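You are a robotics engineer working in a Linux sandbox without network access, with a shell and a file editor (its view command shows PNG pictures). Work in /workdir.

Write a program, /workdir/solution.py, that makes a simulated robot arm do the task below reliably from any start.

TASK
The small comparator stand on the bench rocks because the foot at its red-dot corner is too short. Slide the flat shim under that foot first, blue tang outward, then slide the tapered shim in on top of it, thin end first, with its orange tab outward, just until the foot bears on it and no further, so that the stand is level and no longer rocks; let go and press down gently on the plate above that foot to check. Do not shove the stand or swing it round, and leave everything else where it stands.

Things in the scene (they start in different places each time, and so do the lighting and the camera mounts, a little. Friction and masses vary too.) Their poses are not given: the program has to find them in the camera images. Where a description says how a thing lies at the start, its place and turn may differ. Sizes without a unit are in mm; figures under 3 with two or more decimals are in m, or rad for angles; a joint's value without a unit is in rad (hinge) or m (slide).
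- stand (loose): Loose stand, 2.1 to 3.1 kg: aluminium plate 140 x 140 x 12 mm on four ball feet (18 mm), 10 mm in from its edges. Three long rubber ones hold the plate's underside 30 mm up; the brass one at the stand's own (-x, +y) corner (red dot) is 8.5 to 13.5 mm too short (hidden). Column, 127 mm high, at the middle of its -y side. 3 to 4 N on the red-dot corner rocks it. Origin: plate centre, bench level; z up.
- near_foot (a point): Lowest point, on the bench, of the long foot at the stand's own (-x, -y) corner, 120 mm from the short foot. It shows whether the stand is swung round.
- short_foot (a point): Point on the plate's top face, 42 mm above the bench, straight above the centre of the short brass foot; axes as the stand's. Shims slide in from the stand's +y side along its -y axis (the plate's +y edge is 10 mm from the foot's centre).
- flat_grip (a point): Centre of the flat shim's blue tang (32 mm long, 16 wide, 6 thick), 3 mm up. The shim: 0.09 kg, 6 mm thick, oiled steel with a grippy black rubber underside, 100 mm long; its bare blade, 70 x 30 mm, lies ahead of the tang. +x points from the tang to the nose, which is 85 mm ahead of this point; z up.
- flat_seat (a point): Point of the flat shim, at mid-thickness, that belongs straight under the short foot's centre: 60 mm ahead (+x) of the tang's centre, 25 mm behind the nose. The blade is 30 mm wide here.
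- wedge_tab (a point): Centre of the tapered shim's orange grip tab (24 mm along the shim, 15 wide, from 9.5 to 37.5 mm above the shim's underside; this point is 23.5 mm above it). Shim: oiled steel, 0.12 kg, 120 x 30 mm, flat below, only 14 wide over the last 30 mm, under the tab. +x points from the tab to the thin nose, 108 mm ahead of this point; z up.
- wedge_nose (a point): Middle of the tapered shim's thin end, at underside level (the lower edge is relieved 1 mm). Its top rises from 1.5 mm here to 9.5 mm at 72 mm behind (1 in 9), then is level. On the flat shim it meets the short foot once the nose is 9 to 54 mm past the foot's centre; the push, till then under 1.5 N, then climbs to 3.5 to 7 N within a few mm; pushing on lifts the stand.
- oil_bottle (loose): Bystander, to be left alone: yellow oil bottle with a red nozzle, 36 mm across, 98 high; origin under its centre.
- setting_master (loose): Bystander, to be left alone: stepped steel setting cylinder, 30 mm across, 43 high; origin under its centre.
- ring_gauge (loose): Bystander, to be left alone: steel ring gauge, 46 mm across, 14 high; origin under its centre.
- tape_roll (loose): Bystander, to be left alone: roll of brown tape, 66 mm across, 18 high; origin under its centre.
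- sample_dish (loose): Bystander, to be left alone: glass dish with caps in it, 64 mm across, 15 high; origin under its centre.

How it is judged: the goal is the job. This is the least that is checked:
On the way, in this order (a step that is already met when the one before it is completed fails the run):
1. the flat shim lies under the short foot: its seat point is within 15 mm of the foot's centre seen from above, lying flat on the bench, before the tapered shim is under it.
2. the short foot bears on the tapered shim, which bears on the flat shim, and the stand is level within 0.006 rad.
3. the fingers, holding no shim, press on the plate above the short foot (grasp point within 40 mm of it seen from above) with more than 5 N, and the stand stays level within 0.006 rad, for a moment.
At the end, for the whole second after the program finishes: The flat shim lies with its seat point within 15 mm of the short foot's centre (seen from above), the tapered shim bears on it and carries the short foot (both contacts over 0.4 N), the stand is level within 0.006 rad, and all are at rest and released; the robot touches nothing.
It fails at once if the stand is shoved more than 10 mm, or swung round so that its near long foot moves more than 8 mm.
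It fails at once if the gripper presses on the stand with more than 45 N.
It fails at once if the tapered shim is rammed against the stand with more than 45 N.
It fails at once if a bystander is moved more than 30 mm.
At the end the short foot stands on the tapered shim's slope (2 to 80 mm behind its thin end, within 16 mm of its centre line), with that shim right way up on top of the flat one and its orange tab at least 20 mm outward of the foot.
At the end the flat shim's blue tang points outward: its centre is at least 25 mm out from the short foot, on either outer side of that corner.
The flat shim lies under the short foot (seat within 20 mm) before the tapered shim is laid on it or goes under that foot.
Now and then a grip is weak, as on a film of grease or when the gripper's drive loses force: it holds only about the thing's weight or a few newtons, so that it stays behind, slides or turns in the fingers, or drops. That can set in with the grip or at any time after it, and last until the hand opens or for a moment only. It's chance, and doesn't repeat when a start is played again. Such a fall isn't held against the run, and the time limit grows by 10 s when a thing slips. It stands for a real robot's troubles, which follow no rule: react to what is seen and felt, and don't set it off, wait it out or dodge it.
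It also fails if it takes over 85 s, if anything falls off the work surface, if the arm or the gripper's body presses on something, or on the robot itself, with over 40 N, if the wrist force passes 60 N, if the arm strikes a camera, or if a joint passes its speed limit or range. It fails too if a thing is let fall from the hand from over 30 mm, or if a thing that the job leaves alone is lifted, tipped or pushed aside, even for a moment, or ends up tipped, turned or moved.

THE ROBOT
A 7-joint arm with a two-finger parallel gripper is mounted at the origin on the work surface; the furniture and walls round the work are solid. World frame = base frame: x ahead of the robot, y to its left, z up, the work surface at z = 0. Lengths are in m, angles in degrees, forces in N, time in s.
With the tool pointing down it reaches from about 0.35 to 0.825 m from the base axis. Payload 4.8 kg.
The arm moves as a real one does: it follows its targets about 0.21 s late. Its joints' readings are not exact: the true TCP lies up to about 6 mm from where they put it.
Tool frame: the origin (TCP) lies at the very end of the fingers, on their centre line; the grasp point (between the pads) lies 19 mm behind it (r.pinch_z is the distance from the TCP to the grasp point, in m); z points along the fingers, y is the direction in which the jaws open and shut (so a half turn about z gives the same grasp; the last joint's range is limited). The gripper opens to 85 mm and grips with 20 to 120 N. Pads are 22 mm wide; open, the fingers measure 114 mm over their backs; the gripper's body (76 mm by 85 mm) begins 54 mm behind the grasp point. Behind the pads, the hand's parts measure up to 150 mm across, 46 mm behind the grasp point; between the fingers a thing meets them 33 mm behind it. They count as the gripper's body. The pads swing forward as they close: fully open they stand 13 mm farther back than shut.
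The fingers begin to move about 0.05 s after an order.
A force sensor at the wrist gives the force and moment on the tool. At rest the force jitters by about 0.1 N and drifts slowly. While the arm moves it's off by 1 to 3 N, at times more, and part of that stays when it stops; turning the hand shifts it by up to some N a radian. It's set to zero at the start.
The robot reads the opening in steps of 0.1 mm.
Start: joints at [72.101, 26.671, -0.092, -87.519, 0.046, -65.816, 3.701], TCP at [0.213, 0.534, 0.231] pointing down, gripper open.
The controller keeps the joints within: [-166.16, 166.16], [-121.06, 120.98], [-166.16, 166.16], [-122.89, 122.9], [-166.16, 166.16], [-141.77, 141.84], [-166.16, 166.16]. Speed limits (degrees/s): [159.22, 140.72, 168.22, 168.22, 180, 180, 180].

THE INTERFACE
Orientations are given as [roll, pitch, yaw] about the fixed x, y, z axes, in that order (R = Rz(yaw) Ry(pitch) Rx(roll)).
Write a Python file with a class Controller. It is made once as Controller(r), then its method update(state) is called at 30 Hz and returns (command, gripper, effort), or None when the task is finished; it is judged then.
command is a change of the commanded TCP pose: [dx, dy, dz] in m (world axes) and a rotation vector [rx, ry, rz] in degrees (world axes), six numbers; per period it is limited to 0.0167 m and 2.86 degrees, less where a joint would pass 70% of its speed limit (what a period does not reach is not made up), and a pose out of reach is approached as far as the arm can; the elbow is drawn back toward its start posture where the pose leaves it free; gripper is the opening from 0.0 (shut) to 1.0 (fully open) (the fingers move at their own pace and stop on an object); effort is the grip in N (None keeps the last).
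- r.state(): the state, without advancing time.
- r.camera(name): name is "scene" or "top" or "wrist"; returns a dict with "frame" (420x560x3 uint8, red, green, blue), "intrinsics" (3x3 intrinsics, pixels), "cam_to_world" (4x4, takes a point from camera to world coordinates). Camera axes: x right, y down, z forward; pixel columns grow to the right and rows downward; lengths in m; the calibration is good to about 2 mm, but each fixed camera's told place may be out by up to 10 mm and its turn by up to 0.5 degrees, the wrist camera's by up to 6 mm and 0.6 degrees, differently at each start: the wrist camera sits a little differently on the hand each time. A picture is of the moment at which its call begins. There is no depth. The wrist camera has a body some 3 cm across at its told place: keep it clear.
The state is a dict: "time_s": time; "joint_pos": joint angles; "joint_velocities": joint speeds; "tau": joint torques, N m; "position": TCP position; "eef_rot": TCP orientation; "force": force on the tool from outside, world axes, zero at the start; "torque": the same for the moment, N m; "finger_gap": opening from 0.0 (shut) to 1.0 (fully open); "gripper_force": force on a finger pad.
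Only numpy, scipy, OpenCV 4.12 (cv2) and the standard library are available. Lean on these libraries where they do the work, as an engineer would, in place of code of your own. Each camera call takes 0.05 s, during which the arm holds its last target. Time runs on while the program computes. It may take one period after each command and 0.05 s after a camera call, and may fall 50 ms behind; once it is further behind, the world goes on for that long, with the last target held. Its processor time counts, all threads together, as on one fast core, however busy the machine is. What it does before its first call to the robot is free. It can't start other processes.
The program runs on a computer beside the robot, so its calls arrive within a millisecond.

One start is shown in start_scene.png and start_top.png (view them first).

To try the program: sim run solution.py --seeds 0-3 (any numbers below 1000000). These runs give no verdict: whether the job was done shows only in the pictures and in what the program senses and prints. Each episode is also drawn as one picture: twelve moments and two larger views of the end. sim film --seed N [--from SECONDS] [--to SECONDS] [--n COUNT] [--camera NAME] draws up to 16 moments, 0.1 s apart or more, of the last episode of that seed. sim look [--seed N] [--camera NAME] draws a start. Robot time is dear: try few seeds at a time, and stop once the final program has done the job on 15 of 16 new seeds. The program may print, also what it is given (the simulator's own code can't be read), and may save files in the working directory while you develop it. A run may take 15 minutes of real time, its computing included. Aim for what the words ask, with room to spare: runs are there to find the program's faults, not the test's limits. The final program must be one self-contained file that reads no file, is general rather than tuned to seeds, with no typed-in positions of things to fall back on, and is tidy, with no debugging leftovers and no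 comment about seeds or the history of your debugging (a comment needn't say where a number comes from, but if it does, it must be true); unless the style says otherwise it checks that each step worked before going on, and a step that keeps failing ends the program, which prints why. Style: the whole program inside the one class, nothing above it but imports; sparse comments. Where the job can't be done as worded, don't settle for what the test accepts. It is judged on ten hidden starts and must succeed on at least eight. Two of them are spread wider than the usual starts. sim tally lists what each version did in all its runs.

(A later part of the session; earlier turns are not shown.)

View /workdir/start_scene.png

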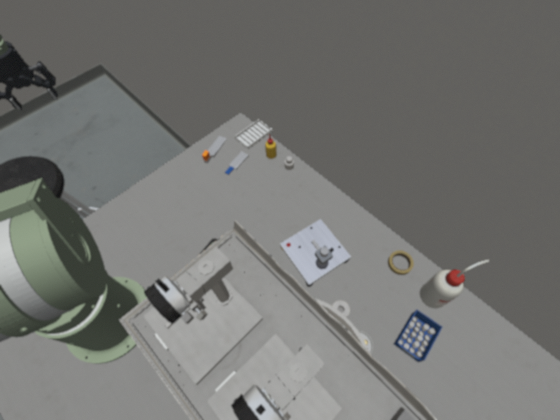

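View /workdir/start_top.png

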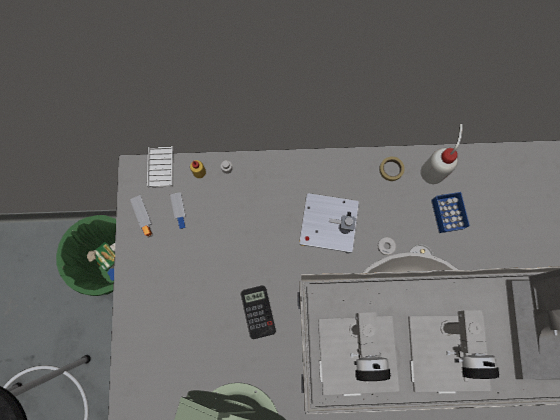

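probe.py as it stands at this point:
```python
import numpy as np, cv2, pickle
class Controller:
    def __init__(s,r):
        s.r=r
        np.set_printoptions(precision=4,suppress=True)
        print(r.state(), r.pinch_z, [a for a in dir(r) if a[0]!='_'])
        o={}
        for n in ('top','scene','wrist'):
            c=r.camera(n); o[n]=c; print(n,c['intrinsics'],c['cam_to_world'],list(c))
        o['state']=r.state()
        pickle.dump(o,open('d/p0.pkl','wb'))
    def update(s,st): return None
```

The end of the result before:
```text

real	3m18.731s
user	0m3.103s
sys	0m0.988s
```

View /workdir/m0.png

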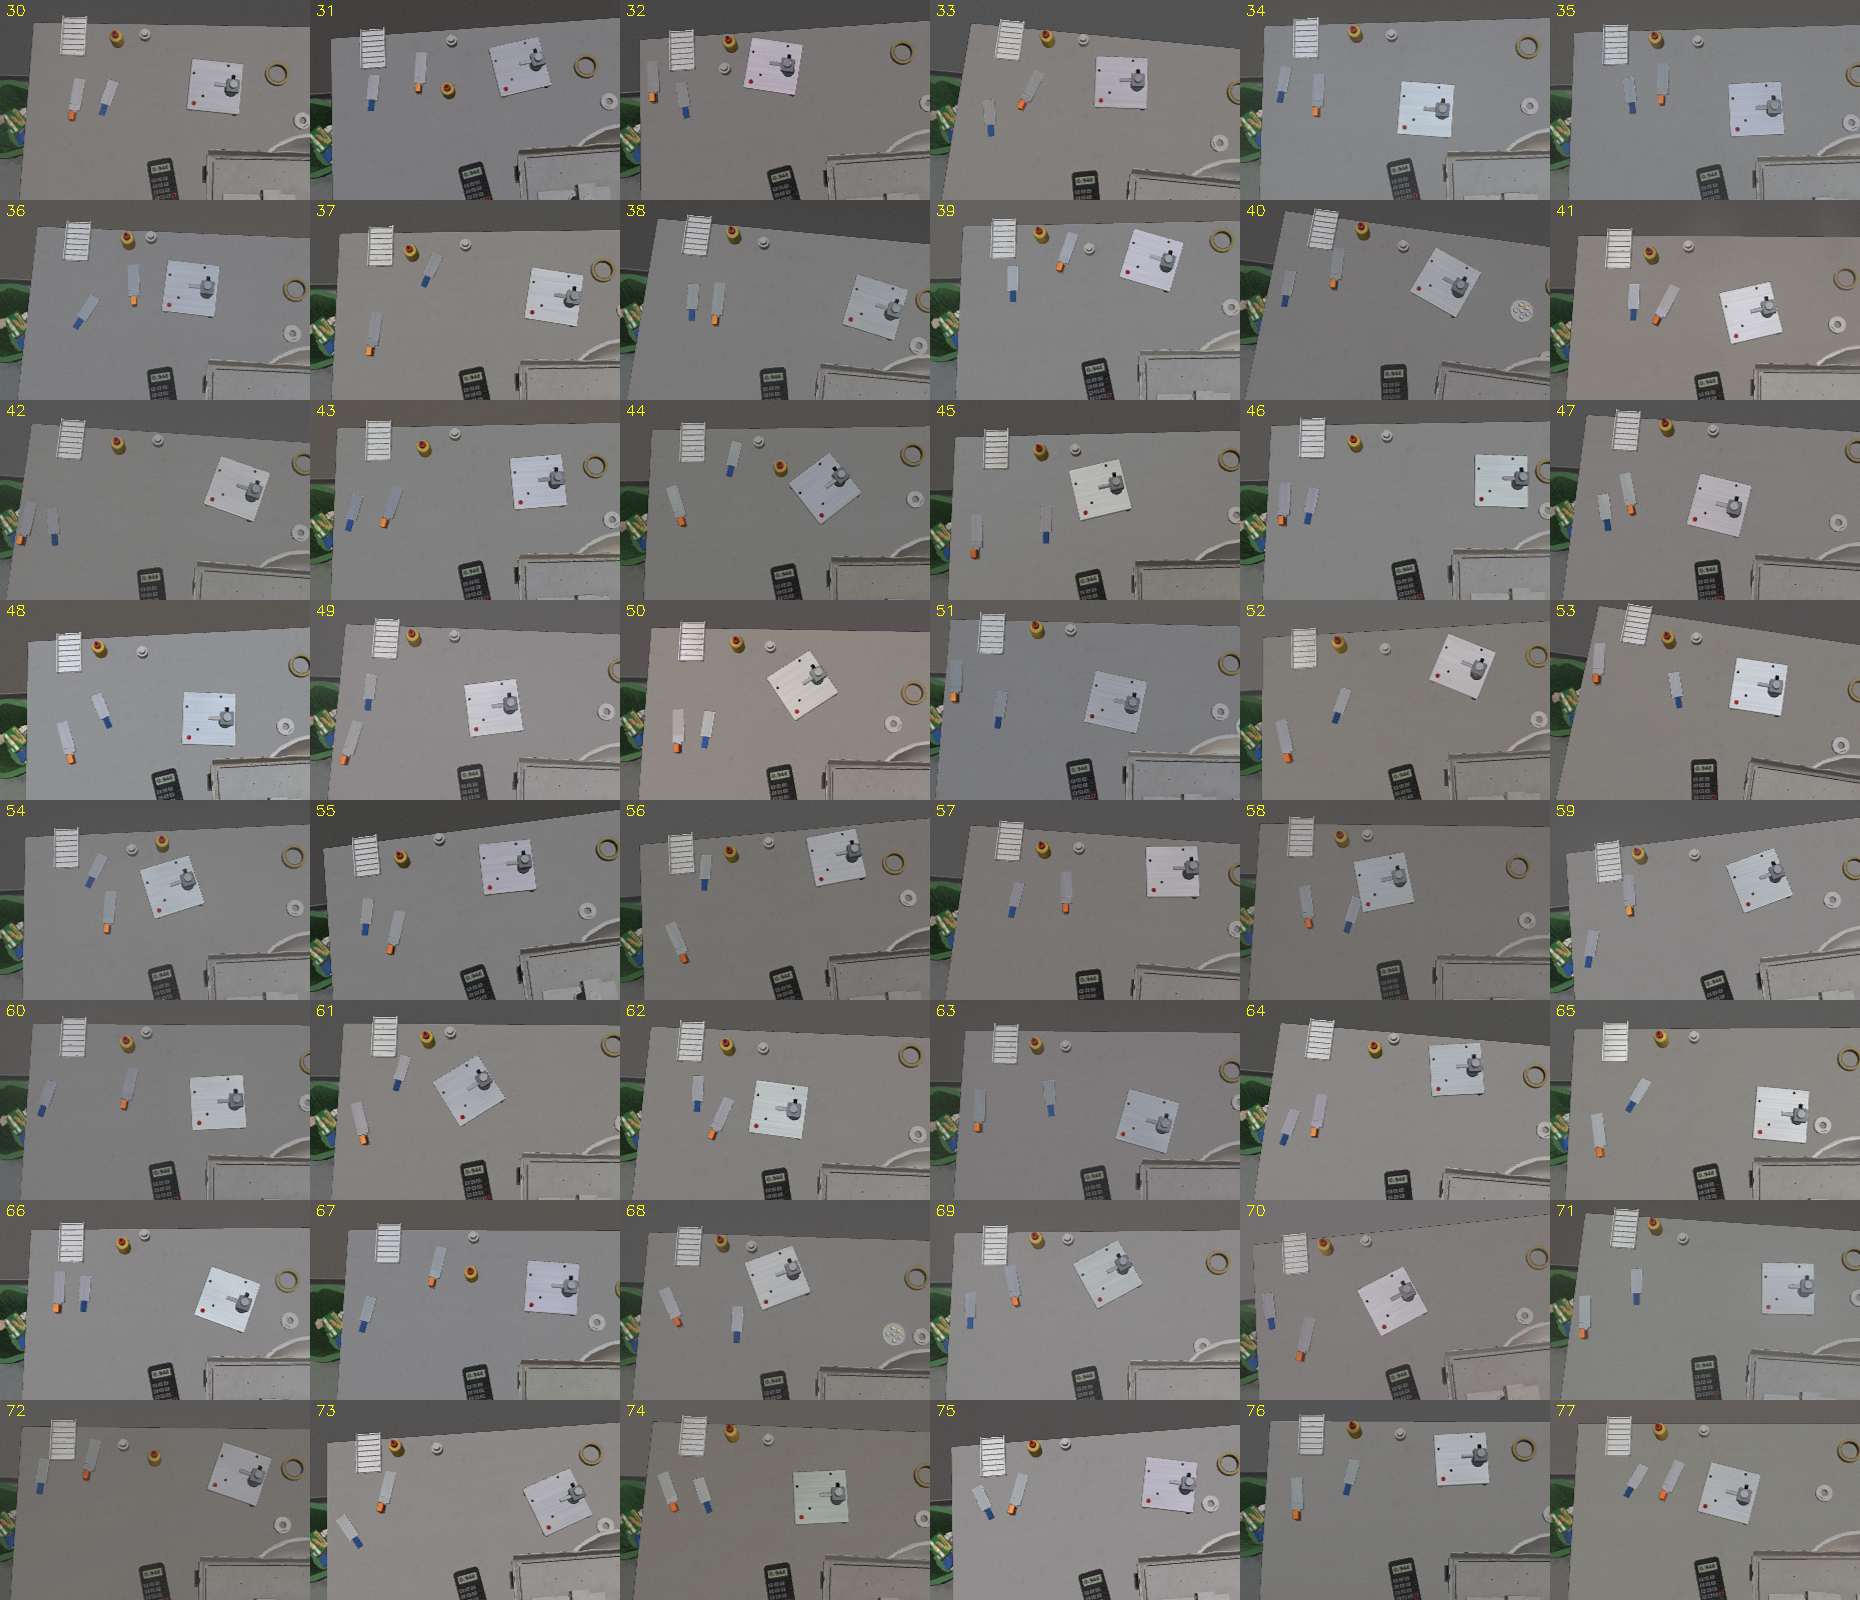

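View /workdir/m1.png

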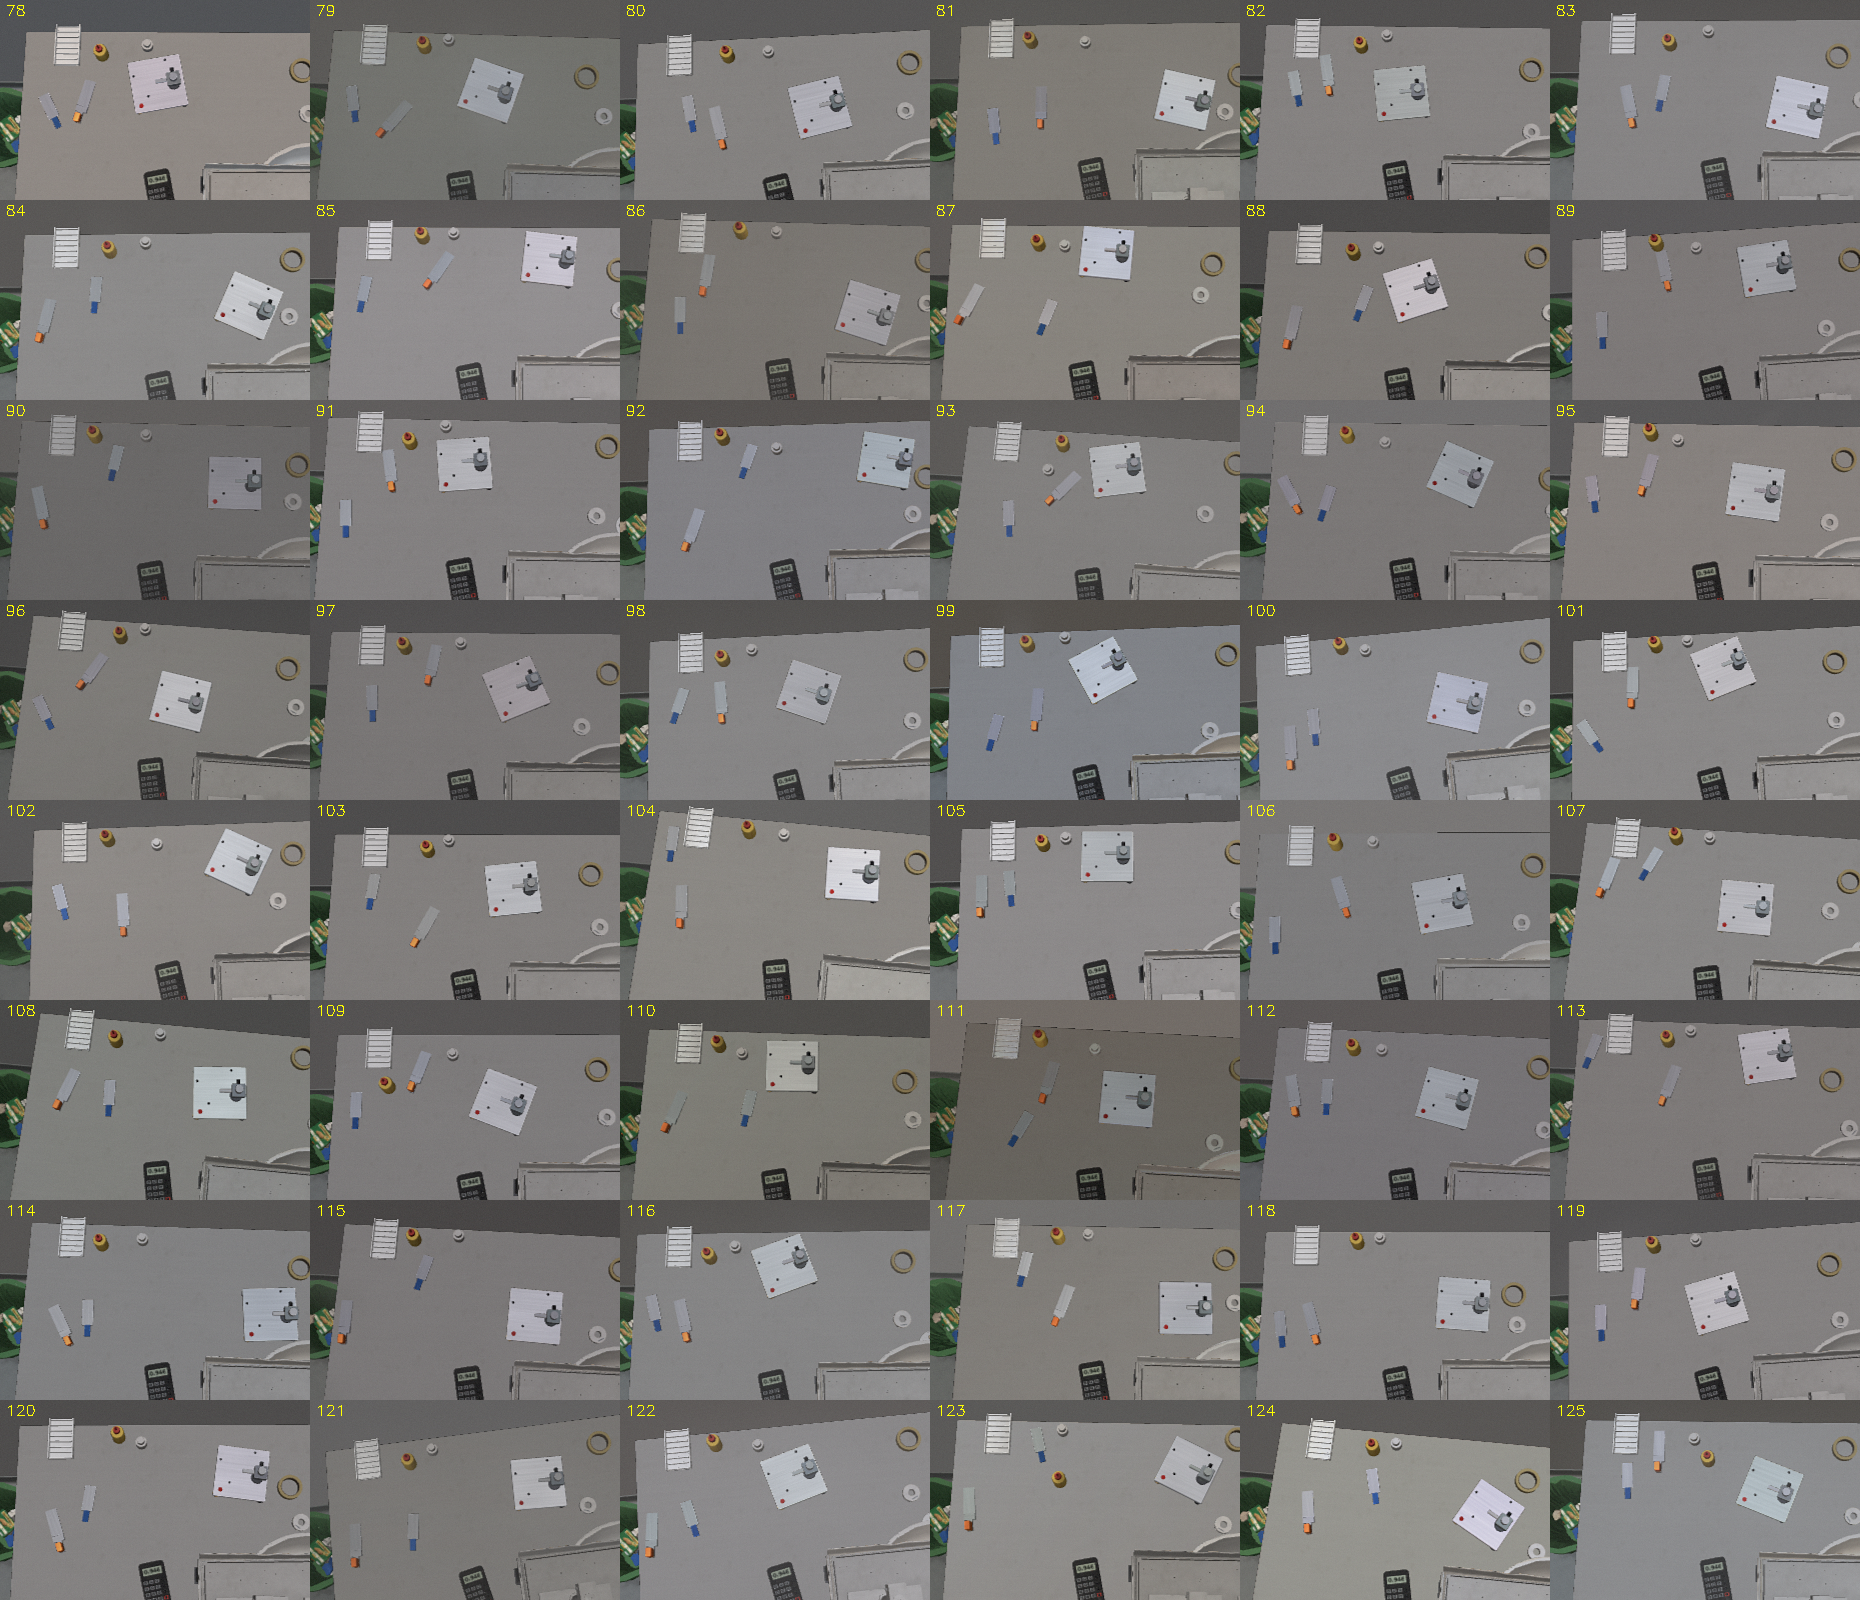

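```bash
cd /workdir; python3 -c "
import pickle,numpy as np,cv2
o=pickle.load(open('d/p0.pkl','rb'));c=o['top'];K=c['intrinsics'];T=c['cam_to_world']
def bp(u,v,z):
    d=T[:3,:3]@np.linalg.solve(K,[u,v,1]);return (T[:3,3]+d*(z-T[2,3])/d[2]).round(3)
for n,a in dict(blue=(223.5,218,.006),org=(166,224,.037),red=(285,220,.042),edge=(130,220,0),wall=(300,145,0),calc=(267,307,.01),encl=(315,277,0),encl2=(315,277,.2),rack=(173,178,0),bottle=(208,155,.03)).items(): print(n,bp(*a))
cv2.imwrite('m.png',cv2.resize(c['frame'][130:270,130:370,::-1],None,fx=6,fy=6,interpolation=cv2.INTER_CUBIC))
"
```

View /workdir/m.png

```text
blue [0.522 0.058 0.006]
org [0.502 0.205 0.037]
red [ 0.509 -0.107  0.042]
edge [0.52  0.311 0.   ]
wall [ 0.728 -0.151  0.   ]
calc [ 0.287 -0.059  0.01 ]
encl [ 0.363 -0.185  0.   ]
encl2 [ 0.35  -0.172  0.2  ]
rack [0.636 0.199 0.   ]
bottle [0.692 0.1   0.03 ]
```

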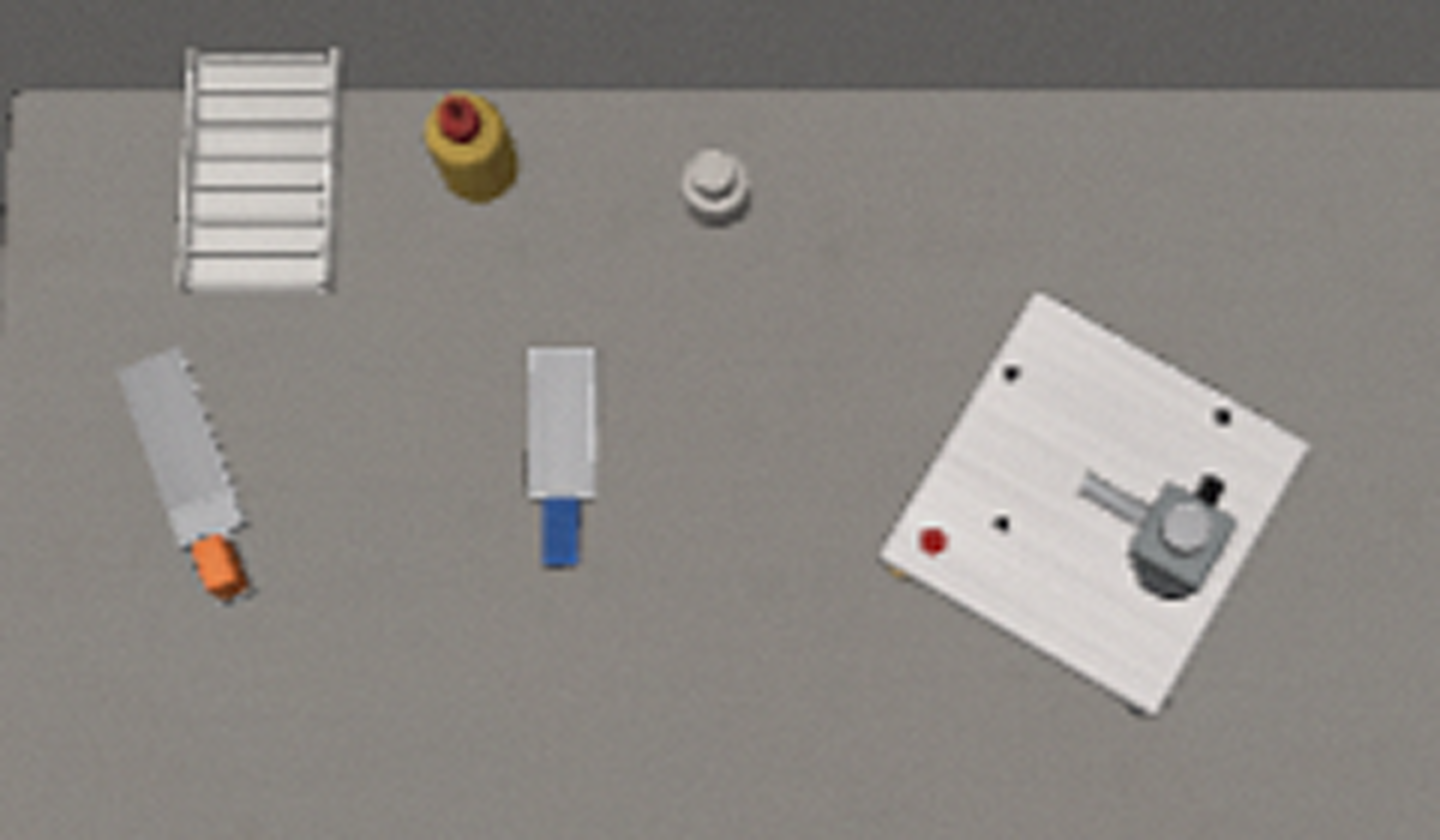

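```bash
cd /workdir; cat > probe.py <<'E'
import numpy as np, cv2, pickle
from scipy.spatial.transform import Rotation as Rot
class Controller:
    def __init__(s,r):
        s.r=r; s.st=r.state(); s.p=s.st['position'].copy(); s.R=Rot.from_euler('xyz',s.st['eef_rot'],degrees=True)
        s.g=1.; s.e=40; s.log=[]; s.pics={}; s.gen=s.run(); s.tag=''
    def update(s,st):
        s.st=st; s.log.append((s.tag,s.p.copy(),st))
        c=next(s.gen,None)
        if c is None:
            pickle.dump((s.log,s.pics),open('d/p1.pkl','wb')); return None
        return c,s.g,s.e
    def step(s,p,R):
        c=np.r_[p-s.p,(R*s.R.inv()).as_rotvec(degrees=True)]; s.p,s.R=p.copy(),R; return c
    def wait(s,t):
        for _ in range(int(t*30)): yield np.zeros(6)
    def move(s,p,yaw,v=.3,w=70):
        p=np.array(p,float);p0,R0=s.p.copy(),s.R; rv=(Rot.from_euler('xyz',[180,0,yaw],degrees=True)*R0.inv()).as_rotvec()
        n=int(30*max(.4,1.57*np.linalg.norm(p-p0)/v,1.57*np.degrees(np.linalg.norm(rv))/w))
        for i in range(1,n+1):
            a=.5-.5*np.cos(np.pi*i/n); yield s.step(p0+a*(p-p0),Rot.from_rotvec(a*rv)*R0)
    def pic(s,n):
        yield from s.wait(.6); s.pics[n]=(s.r.camera('wrist'),s.st); print(n,s.st['time_s'],(s.st['position']-s.p).round(4),s.st['eef_rot'].round(2),s.st['force'].round(2),s.st['finger_gap'])
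    def touch(s,v):
        f0=s.st['force'][2]
        while s.st['force'][2]-f0<4 and s.p[2]>-.02: yield s.step(s.p+[0,0,-v/30],s.R)
        print('touch',s.st['position'][2],s.p[2]); yield from s.wait(.5); print(s.st['position'][2],s.st['force'][2]-f0)
    def run(s):
        yield from s.move([.5,.2,.13],15); yield from s.pic('w_hi')
        s.g=.42
        yield from s.move([.5,.2,.06],15); yield from s.pic('w_lo')
        yield from s.move([.52,.058,.06],0); yield from s.pic('f_lo')
        yield from s.move([.52,-.06,.12],-118); yield from s.pic('s_hi')
        s.g=0
        yield from s.move([.53,-.06,.07],-118); yield from s.pic('s_lo')
        yield from s.move([.43,.06,.05],-90)
        yield from s.move([.43,.06,.012],-90); yield from s.pic('b')
        for g in (0,.19,.42):
            s.g=g; yield from s.wait(.5); s.tag='touch%g'%g
            yield from s.touch(.008); s.tag=''
            yield from s.move([.43,.06,.008],-90)
        s.g=0; yield from s.move([.43,.1,.02],-90); yield from s.wait(.5); s.tag='slide'
        for i in range(120): yield s.step(s.p+[0,-.006/30,0],s.R)
        yield from s.wait(1)
E
sim run probe.py --seeds 0; python3 -c "
import pickle,numpy as np,cv2
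log,p=pickle.load(open('d/p1.pkl','rb'))
I=[c['frame'][:,:,::-1] for c,s in p.values()]
cv2.imwrite('m.png',np.vstack([np.hstack(I[:3]),np.hstack(I[3:6])]))
for tag in ('touch0','slide'):
  L=[l for l in log if l[0]==tag]
  for l in (L[-30:] if tag!='slide' else L[::4]): print(tag,round(l[2]['time_s'],2),(l[1]*1e3).round(2),(l[2]['position']*1e3).round(2),l[2]['force'].round(2),l[2]['torque'].round(3))
"
```

View /workdir/m.png

```text
seed 0: stopped at 13.72 s: the force at the wrist passed 60 N (13.72 s)
  peaks (forces smoothed over 0.04 s; joint_speed as a share of its limit): {'wrist_N': 60.33, 'joint_speed': 0.31}
  printed:
    w_hi 2.9333 [ 0.0012  0.0016 -0.0004] [-1.7999e+02 -6.0000e-02  1.5010e+01] [ 4.65 -3.33 -0.28] 1.0002576112412178
    w_lo 3.9833 [-0.0003  0.0013  0.0005] [-1.7986e+02 -5.0000e-02  1.4900e+01] [ 4.23 -3.37 -0.02] 0.42014051522248236
    f_lo 5.3667 [-0.0006  0.002   0.    ] [-1.7983e+02 -2.0000e-02 -1.4000e-01] [ 4.99 -4.73 -0.18] 0.42014051522248236
    s_hi 8.65 [0.0037 0.0009 0.0031] [-1.798e+02  6.000e-02 -1.179e+02] [ -2.85 -12.77  -0.12] 0.42014051522248236
    s_lo 9.7 [0.0005 0.0005 0.0013] [-1.7996e+02 -6.0000e-02 -1.1799e+02] [ -3.17 -12.66   0.03] 0.0
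    b 11.55 [0.0007 0.0004 0.0009] [-1.7996e+02 -9.0000e-02 -8.9970e+01] [ -0.03 -12.31  -0.08] 0.0
    touch 0.0024675018603340475 0.00026666666666665844
seed 0 drawn, picture: /workdir/pics/film_2_0.png
1 run
Traceback (most recent call last):
  File "<string>", line 3, in <module>
    log,p=pickle.load(open('d/p1.pkl','rb'))
                      ~~~~^^^^^^^^^^^^^^^^^
FileNotFoundError: [Errno 2] No such file or directory: 'd/p1.pkl'
```

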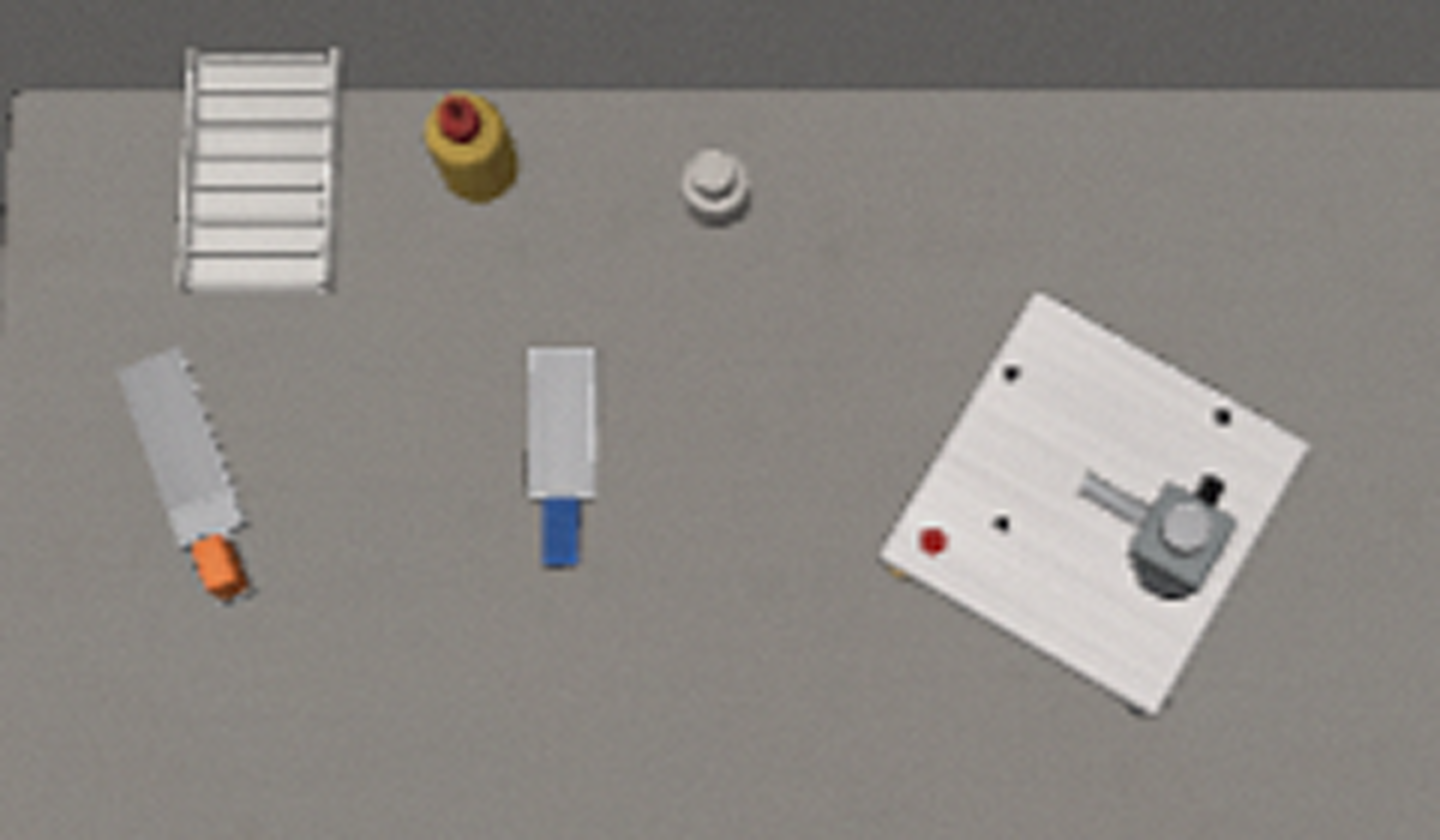

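```bash
cd /workdir; python3 - <<'E'
s=open('probe.py').read()
s=s.replace("print('touch',s.st['position'][2],s.p[2]); yield from s.wait(.5); print(s.st['position'][2],s.st['force'][2]-f0)",
"print('touch',s.st['position'][2],s.p[2]); yield s.step(s.p+[0,0,.002],s.R); yield from s.wait(.5); pickle.dump((s.log,s.pics),open('d/p1.pkl','wb'))")
s=s.replace("f0<4","f0<2.5").replace("s.touch(.008)","s.touch(.004)").replace("[.43,.06,.012]","[.43,.06,.006]").replace("[.43,.06,.008]","[.43,.06,.004]")
s=s.replace("s.pic('b')","s.pic('b'); pickle.dump((s.log,s.pics),open('d/p1.pkl','wb'))")
open('probe.py','w').write(s)
E
sim run probe.py --seeds 0; python3 -c "
import pickle,numpy as np,cv2
np.set_printoptions(suppress=True,linewidth=200)
log,p=pickle.load(open('d/p1.pkl','rb'))
I=[c['frame'][:,:,::-1] for c,s in p.values()]
cv2.imwrite('m.png',np.vstack([np.hstack(I[:3]),np.hstack(I[3:6])]))
for tag in ('touch0','slide'):
  L=[l for l in log if l[0]==tag]
  for l in (L[-45:] if tag!='slide' else L[::3]): print(tag,round(l[2]['time_s'],2),(l[1]*1e3).round(2),(l[2]['position']*1e3).round(2),l[2]['force'].round(2),l[2]['torque'].round(3))
for l in log[:340:4]:print(round(l[2]['time_s'],2),(l[1]*1e3).round(1),((l[2]['position']-l[1])*1e3).round(2),l[2]['force'].round(2))
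"
```

View /workdir/m.png

```text
seed 0: stopped at 15.87 s: the force at the wrist passed 60 N (15.87 s)
  peaks (forces smoothed over 0.04 s; joint_speed as a share of its limit): {'wrist_N': 60.82, 'joint_speed': 0.31}
  printed:
    w_hi 2.9333 [ 0.0012  0.0016 -0.0004] [-1.7999e+02 -6.0000e-02  1.5010e+01] [ 4.65 -3.33 -0.28] 1.0002576112412178
    w_lo 3.9833 [-0.0003  0.0013  0.0005] [-1.7986e+02 -5.0000e-02  1.4900e+01] [ 4.23 -3.37 -0.02] 0.42014051522248236
    f_lo 5.3667 [-0.0006  0.002   0.    ] [-1.7983e+02 -2.0000e-02 -1.4000e-01] [ 4.99 -4.73 -0.18] 0.42014051522248236
    s_hi 8.65 [0.0037 0.0009 0.0031] [-1.798e+02  6.000e-02 -1.179e+02] [ -2.85 -12.77  -0.12] 0.42014051522248236
    s_lo 9.7 [0.0005 0.0005 0.0013] [-1.7996e+02 -6.0000e-02 -1.1799e+02] [ -3.17 -12.66   0.03] 0.0
    b 11.55 [0.0006 0.0004 0.0011] [-1.7995e+02 -9.0000e-02 -8.9970e+01] [ -0.03 -12.31  -0.11] 0.0
    touch 0.002628137894181329 0.0010666666666666628
seed 0 drawn, picture: /workdir/pics/film_3_0.png
1 run
touch0 12.4 [430.   60.    4.8] [431.09  60.67   7.22] [ -0.24 -12.35  -0.07] [-0.438  0.    -0.111]
touch0 12.43 [430.    60.     4.67] [431.17  60.7    7.21] [ -0.24 -12.34  -0.09] [-0.434  0.007 -0.113]
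touch0 12.47 [430.    60.     4.53] [431.21  60.73   7.19] [ -0.21 -12.28  -0.08] [-0.425  0.007 -0.116]
touch0 12.5 [430.   60.    4.4] [431.26  60.75   7.17] [  0.02 -12.38   0.05] [-0.429 -0.009 -0.118]
touch0 12.53 [430.    60.     4.27] [431.29  60.76   7.09] [ -0.05 -12.21   0.05] [-0.432  0.005 -0.113]
touch0 12.57 [430.    60.     4.13] [431.27  60.75   6.93] [ -0.04 -12.19  -0.18] [-0.428  0.007 -0.11 ]
touch0 12.6 [430.  60.   4.] [431.2   60.73   6.71] [  0.18 -12.28   0.04] [-0.431  0.    -0.113]
touch0 12.63 [430.    60.     3.87] [431.08  60.69   6.43] [ -0.21 -12.28   0.15] [-0.435 -0.002 -0.117]
touch0 12.67 [430.    60.     3.73] [430.93  60.64   6.11] [ -0.25 -12.56  -0.19] [-0.427  0.003 -0.114]
touch0 12.7 [430.   60.    3.6] [430.76  60.58   5.77] [ -0.02 -12.53  -0.12] [-0.429  0.011 -0.11 ]
touch0 12.73 [430.    60.     3.47] [430.59  60.53   5.43] [ -0.19 -12.45  -0.06] [-0.42  -0.003 -0.121]
touch0 12.77 [430.    60.     3.33] [430.44  60.48   5.1 ] [ -0.04 -12.33   0.08] [-0.421 -0.003 -0.108]
touch0 12.8 [430.   60.    3.2] [430.3   60.43   4.79] [  0.06 -12.14  -0.01] [-0.422 -0.008 -0.108]
touch0 12.83 [430.    60.     3.07] [430.19  60.4    4.52] [  0.05 -12.35   0.11] [-0.429  0.002 -0.112]
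touch0 12.87 [430.    60.     2.93] [430.11  60.37   4.28] [  0.02 -12.45   0.01] [-0.435 -0.014 -0.108]
touch0 12.9 [430.   60.    2.8] [430.06  60.36   4.09] [  0.09 -12.35   0.03] [-0.43   0.002 -0.11 ]
touch0 12.93 [430.    60.     2.67] [430.04  60.35   3.93] [  0.   -12.45  -0.02] [-0.43   0.002 -0.105]
touch0 12.97 [430.    60.     2.53] [430.05  60.35   3.81] [  0.14 -12.64   0.2 ] [-0.435  0.006 -0.11 ]
touch0 13.0 [430.   60.    2.4] [430.08  60.36   3.7 ] [  0.18 -12.6    0.02] [-0.426 -0.006 -0.109]
touch0 13.03 [430.    60.     2.27] [430.11  60.37   3.62] [  0.15 -12.56   0.07] [-0.431 -0.005 -0.119]
touch0 13.07 [430.    60.     2.13] [430.16  60.38   3.54] [  0.33 -12.43   0.15] [-0.441 -0.011 -0.12 ]
touch0 13.1 [430.  60.   2.] [430.2   60.4    3.46] [  0.21 -12.41  -0.03] [-0.431 -0.02  -0.109]
touch0 13.13 [430.    60.     1.87] [430.24  60.41   3.37] [  0.08 -12.47   0.28] [-0.436 -0.01  -0.113]
touch0 13.17 [430.    60.     1.73] [430.26  60.42   3.28] [  0.08 -12.4    0.24] [-0.432 -0.006 -0.104]
touch0 13.2 [430.   60.    1.6] [430.28  60.43   3.17] [  0.15 -12.48   0.23] [-0.431 -0.008 -0.113]
touch0 13.23 [430.    60.     1.47] [430.29  60.43   3.05] [  0.15 -12.5    0.02] [-0.434 -0.003 -0.113]
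touch0 13.27 [430.    60.     1.33] [430.29  60.43   2.92] [ -0.02 -12.52  -0.02] [-0.44  -0.011 -0.115]
touch0 13.3 [430.   60.    1.2] [430.28  60.43   2.77] [  0.09 -12.77  -0.2 ] [-0.449  0.    -0.121]
touch0 13.33 [430.    60.     1.07] [430.28  60.43   2.63] [  0.03 -12.46   2.99] [-0.401 -0.063 -0.115]
touch0 13.37 [430.    60.     3.07] [430.3   60.42   2.53] [ -1.44 -10.96  19.69] [-0.123  0.265 -0.113]
touch0 13.4 [430.    60.     3.07] [430.3   60.41   2.49] [-1.36 -9.73 28.23] [ 0.131  0.261 -0.114]
touch0 13.43 [430.    60.     3.07] [430.3   60.41   2.49] [-1.45 -9.68 27.92] [ 0.124  0.269 -0.124]
touch0 13.47 [430.    60.     3.07] [430.3   60.41   2.49] [-1.31 -9.65 27.71] [ 0.125  0.257 -0.117]
touch0 13.5 [430.    60.     3.07] [430.3   60.41   2.49] [-1.3  -9.76 27.81] [ 0.125  0.258 -0.115]
touch0 13.53 [430.    60.     3.07] [430.3   60.41   2.49] [-1.27 -9.71 27.77] [ 0.125  0.254 -0.119]
touch0 13.57 [430.    60.     3.07] [430.3   60.41   2.49] [-1.47 -9.72 27.84] [ 0.122  0.264 -0.116]
touch0 13.6 [430.    60.     3.07] [430.3   60.41   2.49] [-1.43 -9.78 27.87] [ 0.124  0.261 -0.115]
touch0 13.63 [430.    60.     3.07] [430.3   60.41   2.49] [-1.33 -9.7  27.9 ] [ 0.125  0.26  -0.106]
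touch0 13.67 [430.    60.     3.07] [430.3   60.41   2.49] [-1.25 -9.69 27.8 ] [ 0.134  0.257 -0.118]
touch0 13.7 [430.    60.     3.07] [430.3   60.41   2.49] [-1.27 -9.71 27.82] [ 0.122  0.264 -0.118]
touch0 13.73 [430.    60.     3.07] [430.3   60.41   2.49] [-1.25 -9.69 27.93] [ 0.124  0.264 -0.116]
touch0 13.77 [430.    60.     3.07] [430.3  60.4   2.5] [-1.38 -9.68 27.92] [ 0.138  0.267 -0.114]
touch0 13.8 [430.    60.     3.07] [430.3   60.41   2.49] [-1.44 -9.77 27.83] [ 0.125  0.264 -0.119]
touch0 13.83 [430.    60.     3.07] [430.3   60.41   2.5 ] [-1.46 -9.73 27.81] [ 0.131  0.256 -0.122]
touch0 13.87 [430.    60.     3.07] [430.3   60.41   2.49] [-1.37 -9.76 27.9 ] [ 0.131  0.263 -0.12 ]
0.0 [212.4 533.8 230.6] [0. 0. 0.] [0. 0. 0.]
0.13 [214.7 531.1 229.8] [-2.31  2.68  0.81] [-0.09 -0.1   0.06]
0.27 [221.6 523.2 227.4] [-8.99 10.57  3.39] [-0.41  0.39 -0.05]
0.4 [232.8 510.2 223.5] [-14.17  18.84   6.28] [-0.53  0.5   0.55]
0.53 [247.9 492.6 218.2] [-19.45  23.73   7.77] [-0.15  0.67 -0.98]
0.67 [266.5 471.  211.7] [-24.17  29.48   9.86] [0.1  0.51 0.27]
0.8 [288.1 446.  204.1] [-28.5   34.9   11.58] [ 0.25  0.33 -0.34]
0.93 [311.8 418.5 195.8] [-32.06  39.1   12.68] [ 0.87 -0.39 -0.93]
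1.07 [336.9 389.3 187. ] [-34.63  42.18  13.53] [ 1.37  0.53 -0.1 ]
1.2 [362.6 359.4 178. ] [-35.96  44.31  15.74] [ 2.72  0.07 -0.56]
1.33 [388.2 329.8 169.1] [-35.93  45.26  18.31] [ 1.59 -0.79 -0.14]
1.47 [412.7 301.3 160.5] [-35.04  44.18  18.38] [ 3.05 -1.4  -0.23]
1.6 [435.4 275.  152.6] [-33.22  41.35  17.02] [ 3.51 -0.89  0.04]
1.73 [455.6 251.6 145.5] [-31.87  35.82  14.34] [ 4.53 -1.55 -0.14]
1.87 [472.5 231.9 139.6] [-31.72  27.77  10.28] [ 4.09 -2.78 -0.45]
2.0 [485.8 216.5 135. ] [-27.39  21.34   8.02] [ 4.22 -3.02 -0.29]
2.13 [494.8 206.  131.8] [-21.3   14.32   6.06] [ 4.24 -2.94 -0.15]
2.27 [499.4 200.7 130.2] [-13.05   6.16   4.56] [ 4.26 -3.5   0.21]
2.4 [500. 200. 130.] [-4.8   1.87  2.48] [ 4.69 -3.54 -0.54]
2.53 [500. 200. 130.] [-2.69  2.4   0.49] [ 4.03 -3.54 -0.13]
2.67 [500. 200. 130.] [-1.41  2.03 -0.15] [ 4.59 -3.45 -0.21]
2.8 [500. 200. 130.] [-0.14  1.58 -0.68] [ 4.62 -3.45 -0.39]
2.93 [500. 200. 130.] [ 1.2   1.63 -0.43] [ 4.65 -3.33 -0.28]
3.12 [500.  200.  112.5] [ 3.81  2.5  19.15] [ 4.95 -3.37  0.18]
3.25 [500.  200.   77.5] [ 5.67  3.32 47.22] [ 4.65 -3.56  1.52]
3.38 [500. 200.  60.] [ 5.85  2.74 41.29] [ 4.61 -3.4  -0.07]
3.52 [500. 200.  60.] [ 2.16  0.28 14.79] [ 4.68 -3.07 -1.42]
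3.65 [500. 200.  60.] [-0.28 -0.95  2.41] [ 4.2  -3.62 -1.17]
3.78 [500. 200.  60.] [0.09 0.13 0.77] [ 4.44 -3.67 -0.31]
3.92 [500. 200.  60.] [-0.28  1.2   0.33] [ 4.47 -3.44 -0.44]
4.1 [500.4 197.1  60. ] [-0.22  3.77  0.95] [ 4.34 -3.31 -0.07]
4.23 [503.5 175.5  60. ] [-2.75 22.96  0.94] [ 4.54 -3.05  0.06]
4.37 [508.6 139.1  60. ] [-6.06 46.23  0.17] [ 3.69 -2.18 -0.71]
4.5 [514.2  99.5  60. ] [-6.82 55.7   0.3 ] [ 4.69 -3.48 -0.6 ]
4.63 [518.4  69.3  60. ] [-5.56 49.12  0.85] [ 5.34 -4.18 -0.4 ]
4.77 [520.  58.  60.] [-2.54 27.49  1.15] [ 4.32 -6.21 -0.  ]
4.9 [520.  58.  60.] [-0.09  8.28  1.33] [ 5.29 -5.8  -0.01]
5.03 [520.  58.  60.] [0.26 2.33 1.08] [ 5.06 -5.16 -0.26]
5.17 [520.  58.  60.] [-0.26  0.23  0.65] [ 4.68 -5.7  -0.12]
5.3 [520.  58.  60.] [-0.67  1.32  0.01] [ 5.16 -5.06 -0.34]
5.48 [520.   57.8  60.1] [-0.07  1.48  0.48] [ 4.97 -5.13 -0.13]
5.62 [520.   56.3  60.8] [0.17 2.3  0.14] [ 4.78 -4.91 -0.04]
5.75 [520.   53.4  62.3] [ 0.36  4.45 -1.13] [ 5.21 -5.38 -0.02]
5.88 [520.   49.1  64.5] [ 0.4   7.58 -3.09] [ 5.24 -5.15  0.14]
6.02 [520.   43.5  67.4] [-0.72  6.9  -4.62] [ 5.04 -5.31  0.03]
6.15 [520.   36.8  70.8] [-3.81  6.95 -6.4 ] [ 4.85 -6.03 -0.01]
6.28 [520.   29.2  74.7] [-3.56  7.16 -6.57] [ 4.38 -7.06 -0.17]
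6.42 [520.   20.8  78.9] [-2.76  8.04 -6.08] [ 4.07 -7.58 -0.61]
6.55 [520.   11.8  83.5] [-2.26  9.24 -5.34] [ 3.85 -9.09 -0.27]
6.68 [520.    2.5  88.2] [-2.07  9.96 -5.12] [ 5.07 -9.47  0.21]
6.82 [520.   -6.9  93. ] [-2.31 10.21 -5.54] [  3.76 -10.52  -0.35]
6.95 [520.  -16.1  97.7] [-2.55 10.1  -5.79] [  2.56 -11.13   0.3 ]
7.08 [520.  -24.9 102.2] [-2.67 10.05 -5.68] [  2.2  -11.53   0.13]
7.22 [520.  -33.2 106.4] [-2.7  10.4  -5.35] [  1.   -11.59  -0.26]
7.35 [520.  -40.6 110.1] [-2.66 11.04 -4.87] [  0.79 -12.39   0.34]
7.48 [520.  -47.  113.4] [-2.63 10.29 -4.25] [ -0.41 -12.19  -0.18]
7.62 [520.  -52.3 116.1] [-2.64  8.58 -3.47] [ -1.24 -12.55  -0.35]
7.75 [520.  -56.3 118.1] [-2.72  6.67 -2.77] [ -2.25 -12.43   0.11]
7.88 [520.  -58.8 119.4] [-3.07  4.85 -2.8 ] [ -2.36 -12.17   0.42]
8.02 [520. -60. 120.] [-3.91  1.93 -3.1 ] [ -3.1  -12.69  -0.09]
8.15 [520. -60. 120.] [-4.08 -0.48 -2.62] [ -3.38 -12.51  -0.05]
8.28 [520. -60. 120.] [-2.18  0.34 -1.19] [ -3.19 -12.26  -0.08]
8.42 [520. -60. 120.] [0.08 0.78 1.  ] [ -3.45 -12.4    0.2 ]
8.55 [520. -60. 120.] [2.02 0.91 2.58] [ -3.2  -12.33  -0.14]
8.73 [520.2 -60.  119.1] [2.83 0.74 3.22] [ -2.77 -12.3    0.17]
8.87 [523.7 -60.  101.5] [-1.98  0.48 18.74] [ -3.6  -12.33   0.01]
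9.0 [528.5 -60.   77.3] [-2.11  0.84 35.72] [ -3.39 -12.85   1.31]
9.13 [530. -60.  70.] [-0.53  1.14 23.27] [ -2.68 -12.46   0.44]
9.27 [530. -60.  70.] [-3.24  0.2   3.11] [ -2.86 -12.34  -0.6 ]
9.4 [530. -60.  70.] [-3.47 -0.42 -2.87] [ -3.22 -12.34  -0.36]
9.53 [530. -60.  70.] [-1.59 -0.03 -1.8 ] [ -2.84 -12.47  -0.5 ]
9.67 [530. -60.  70.] [0.18 0.45 0.81] [ -3.34 -12.81   0.27]
9.85 [526.2 -55.4  69.2] [ 4.49 -3.98  2.44] [ -3.02 -12.72   0.23]
9.98 [510.4 -36.5  66.1] [ 17.43 -21.03   3.52] [ -2.96 -12.8   -0.17]
10.12 [486.5  -7.8  61.3] [ 29.4  -38.87   4.45] [ -1.51 -13.27  -0.9 ]
10.25 [460.9  23.   56.2] [ 36.24 -45.76   6.24] [ -3.03 -12.62   0.02]
10.38 [440.3  47.6  52.1] [ 34.13 -41.     7.19] [ -1.59 -12.57  -0.58]
10.52 [430.4  59.5  50.1] [ 22.33 -26.2    6.  ] [ -1.09 -12.53  -0.02]
10.65 [430.   60.   43.6] [ 8.13 -9.63 10.08] [ -0.63 -12.49   0.54]
10.78 [430.   60.   22.3] [ 5.81 -2.74 27.3 ] [ -0.87 -12.67   0.81]
10.92 [430.   60.    6.7] [ 6.3  -0.24 29.24] [  0.8  -12.78   0.2 ]
11.05 [430.  60.   6.] [0.14 0.77 9.43] [  0.64 -12.16  -0.57]
11.18 [430.  60.   6.] [-3.82 -0.81 -1.36] [ -0.56 -12.52  -1.09]
11.32 [430.  60.   6.] [-1.96 -0.74 -1.45] [ -0.49 -12.85  -0.31]
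11.45 [430.  60.   6.] [-0.17  0.06  0.21] [ -0.2  -12.59  -0.48]
```

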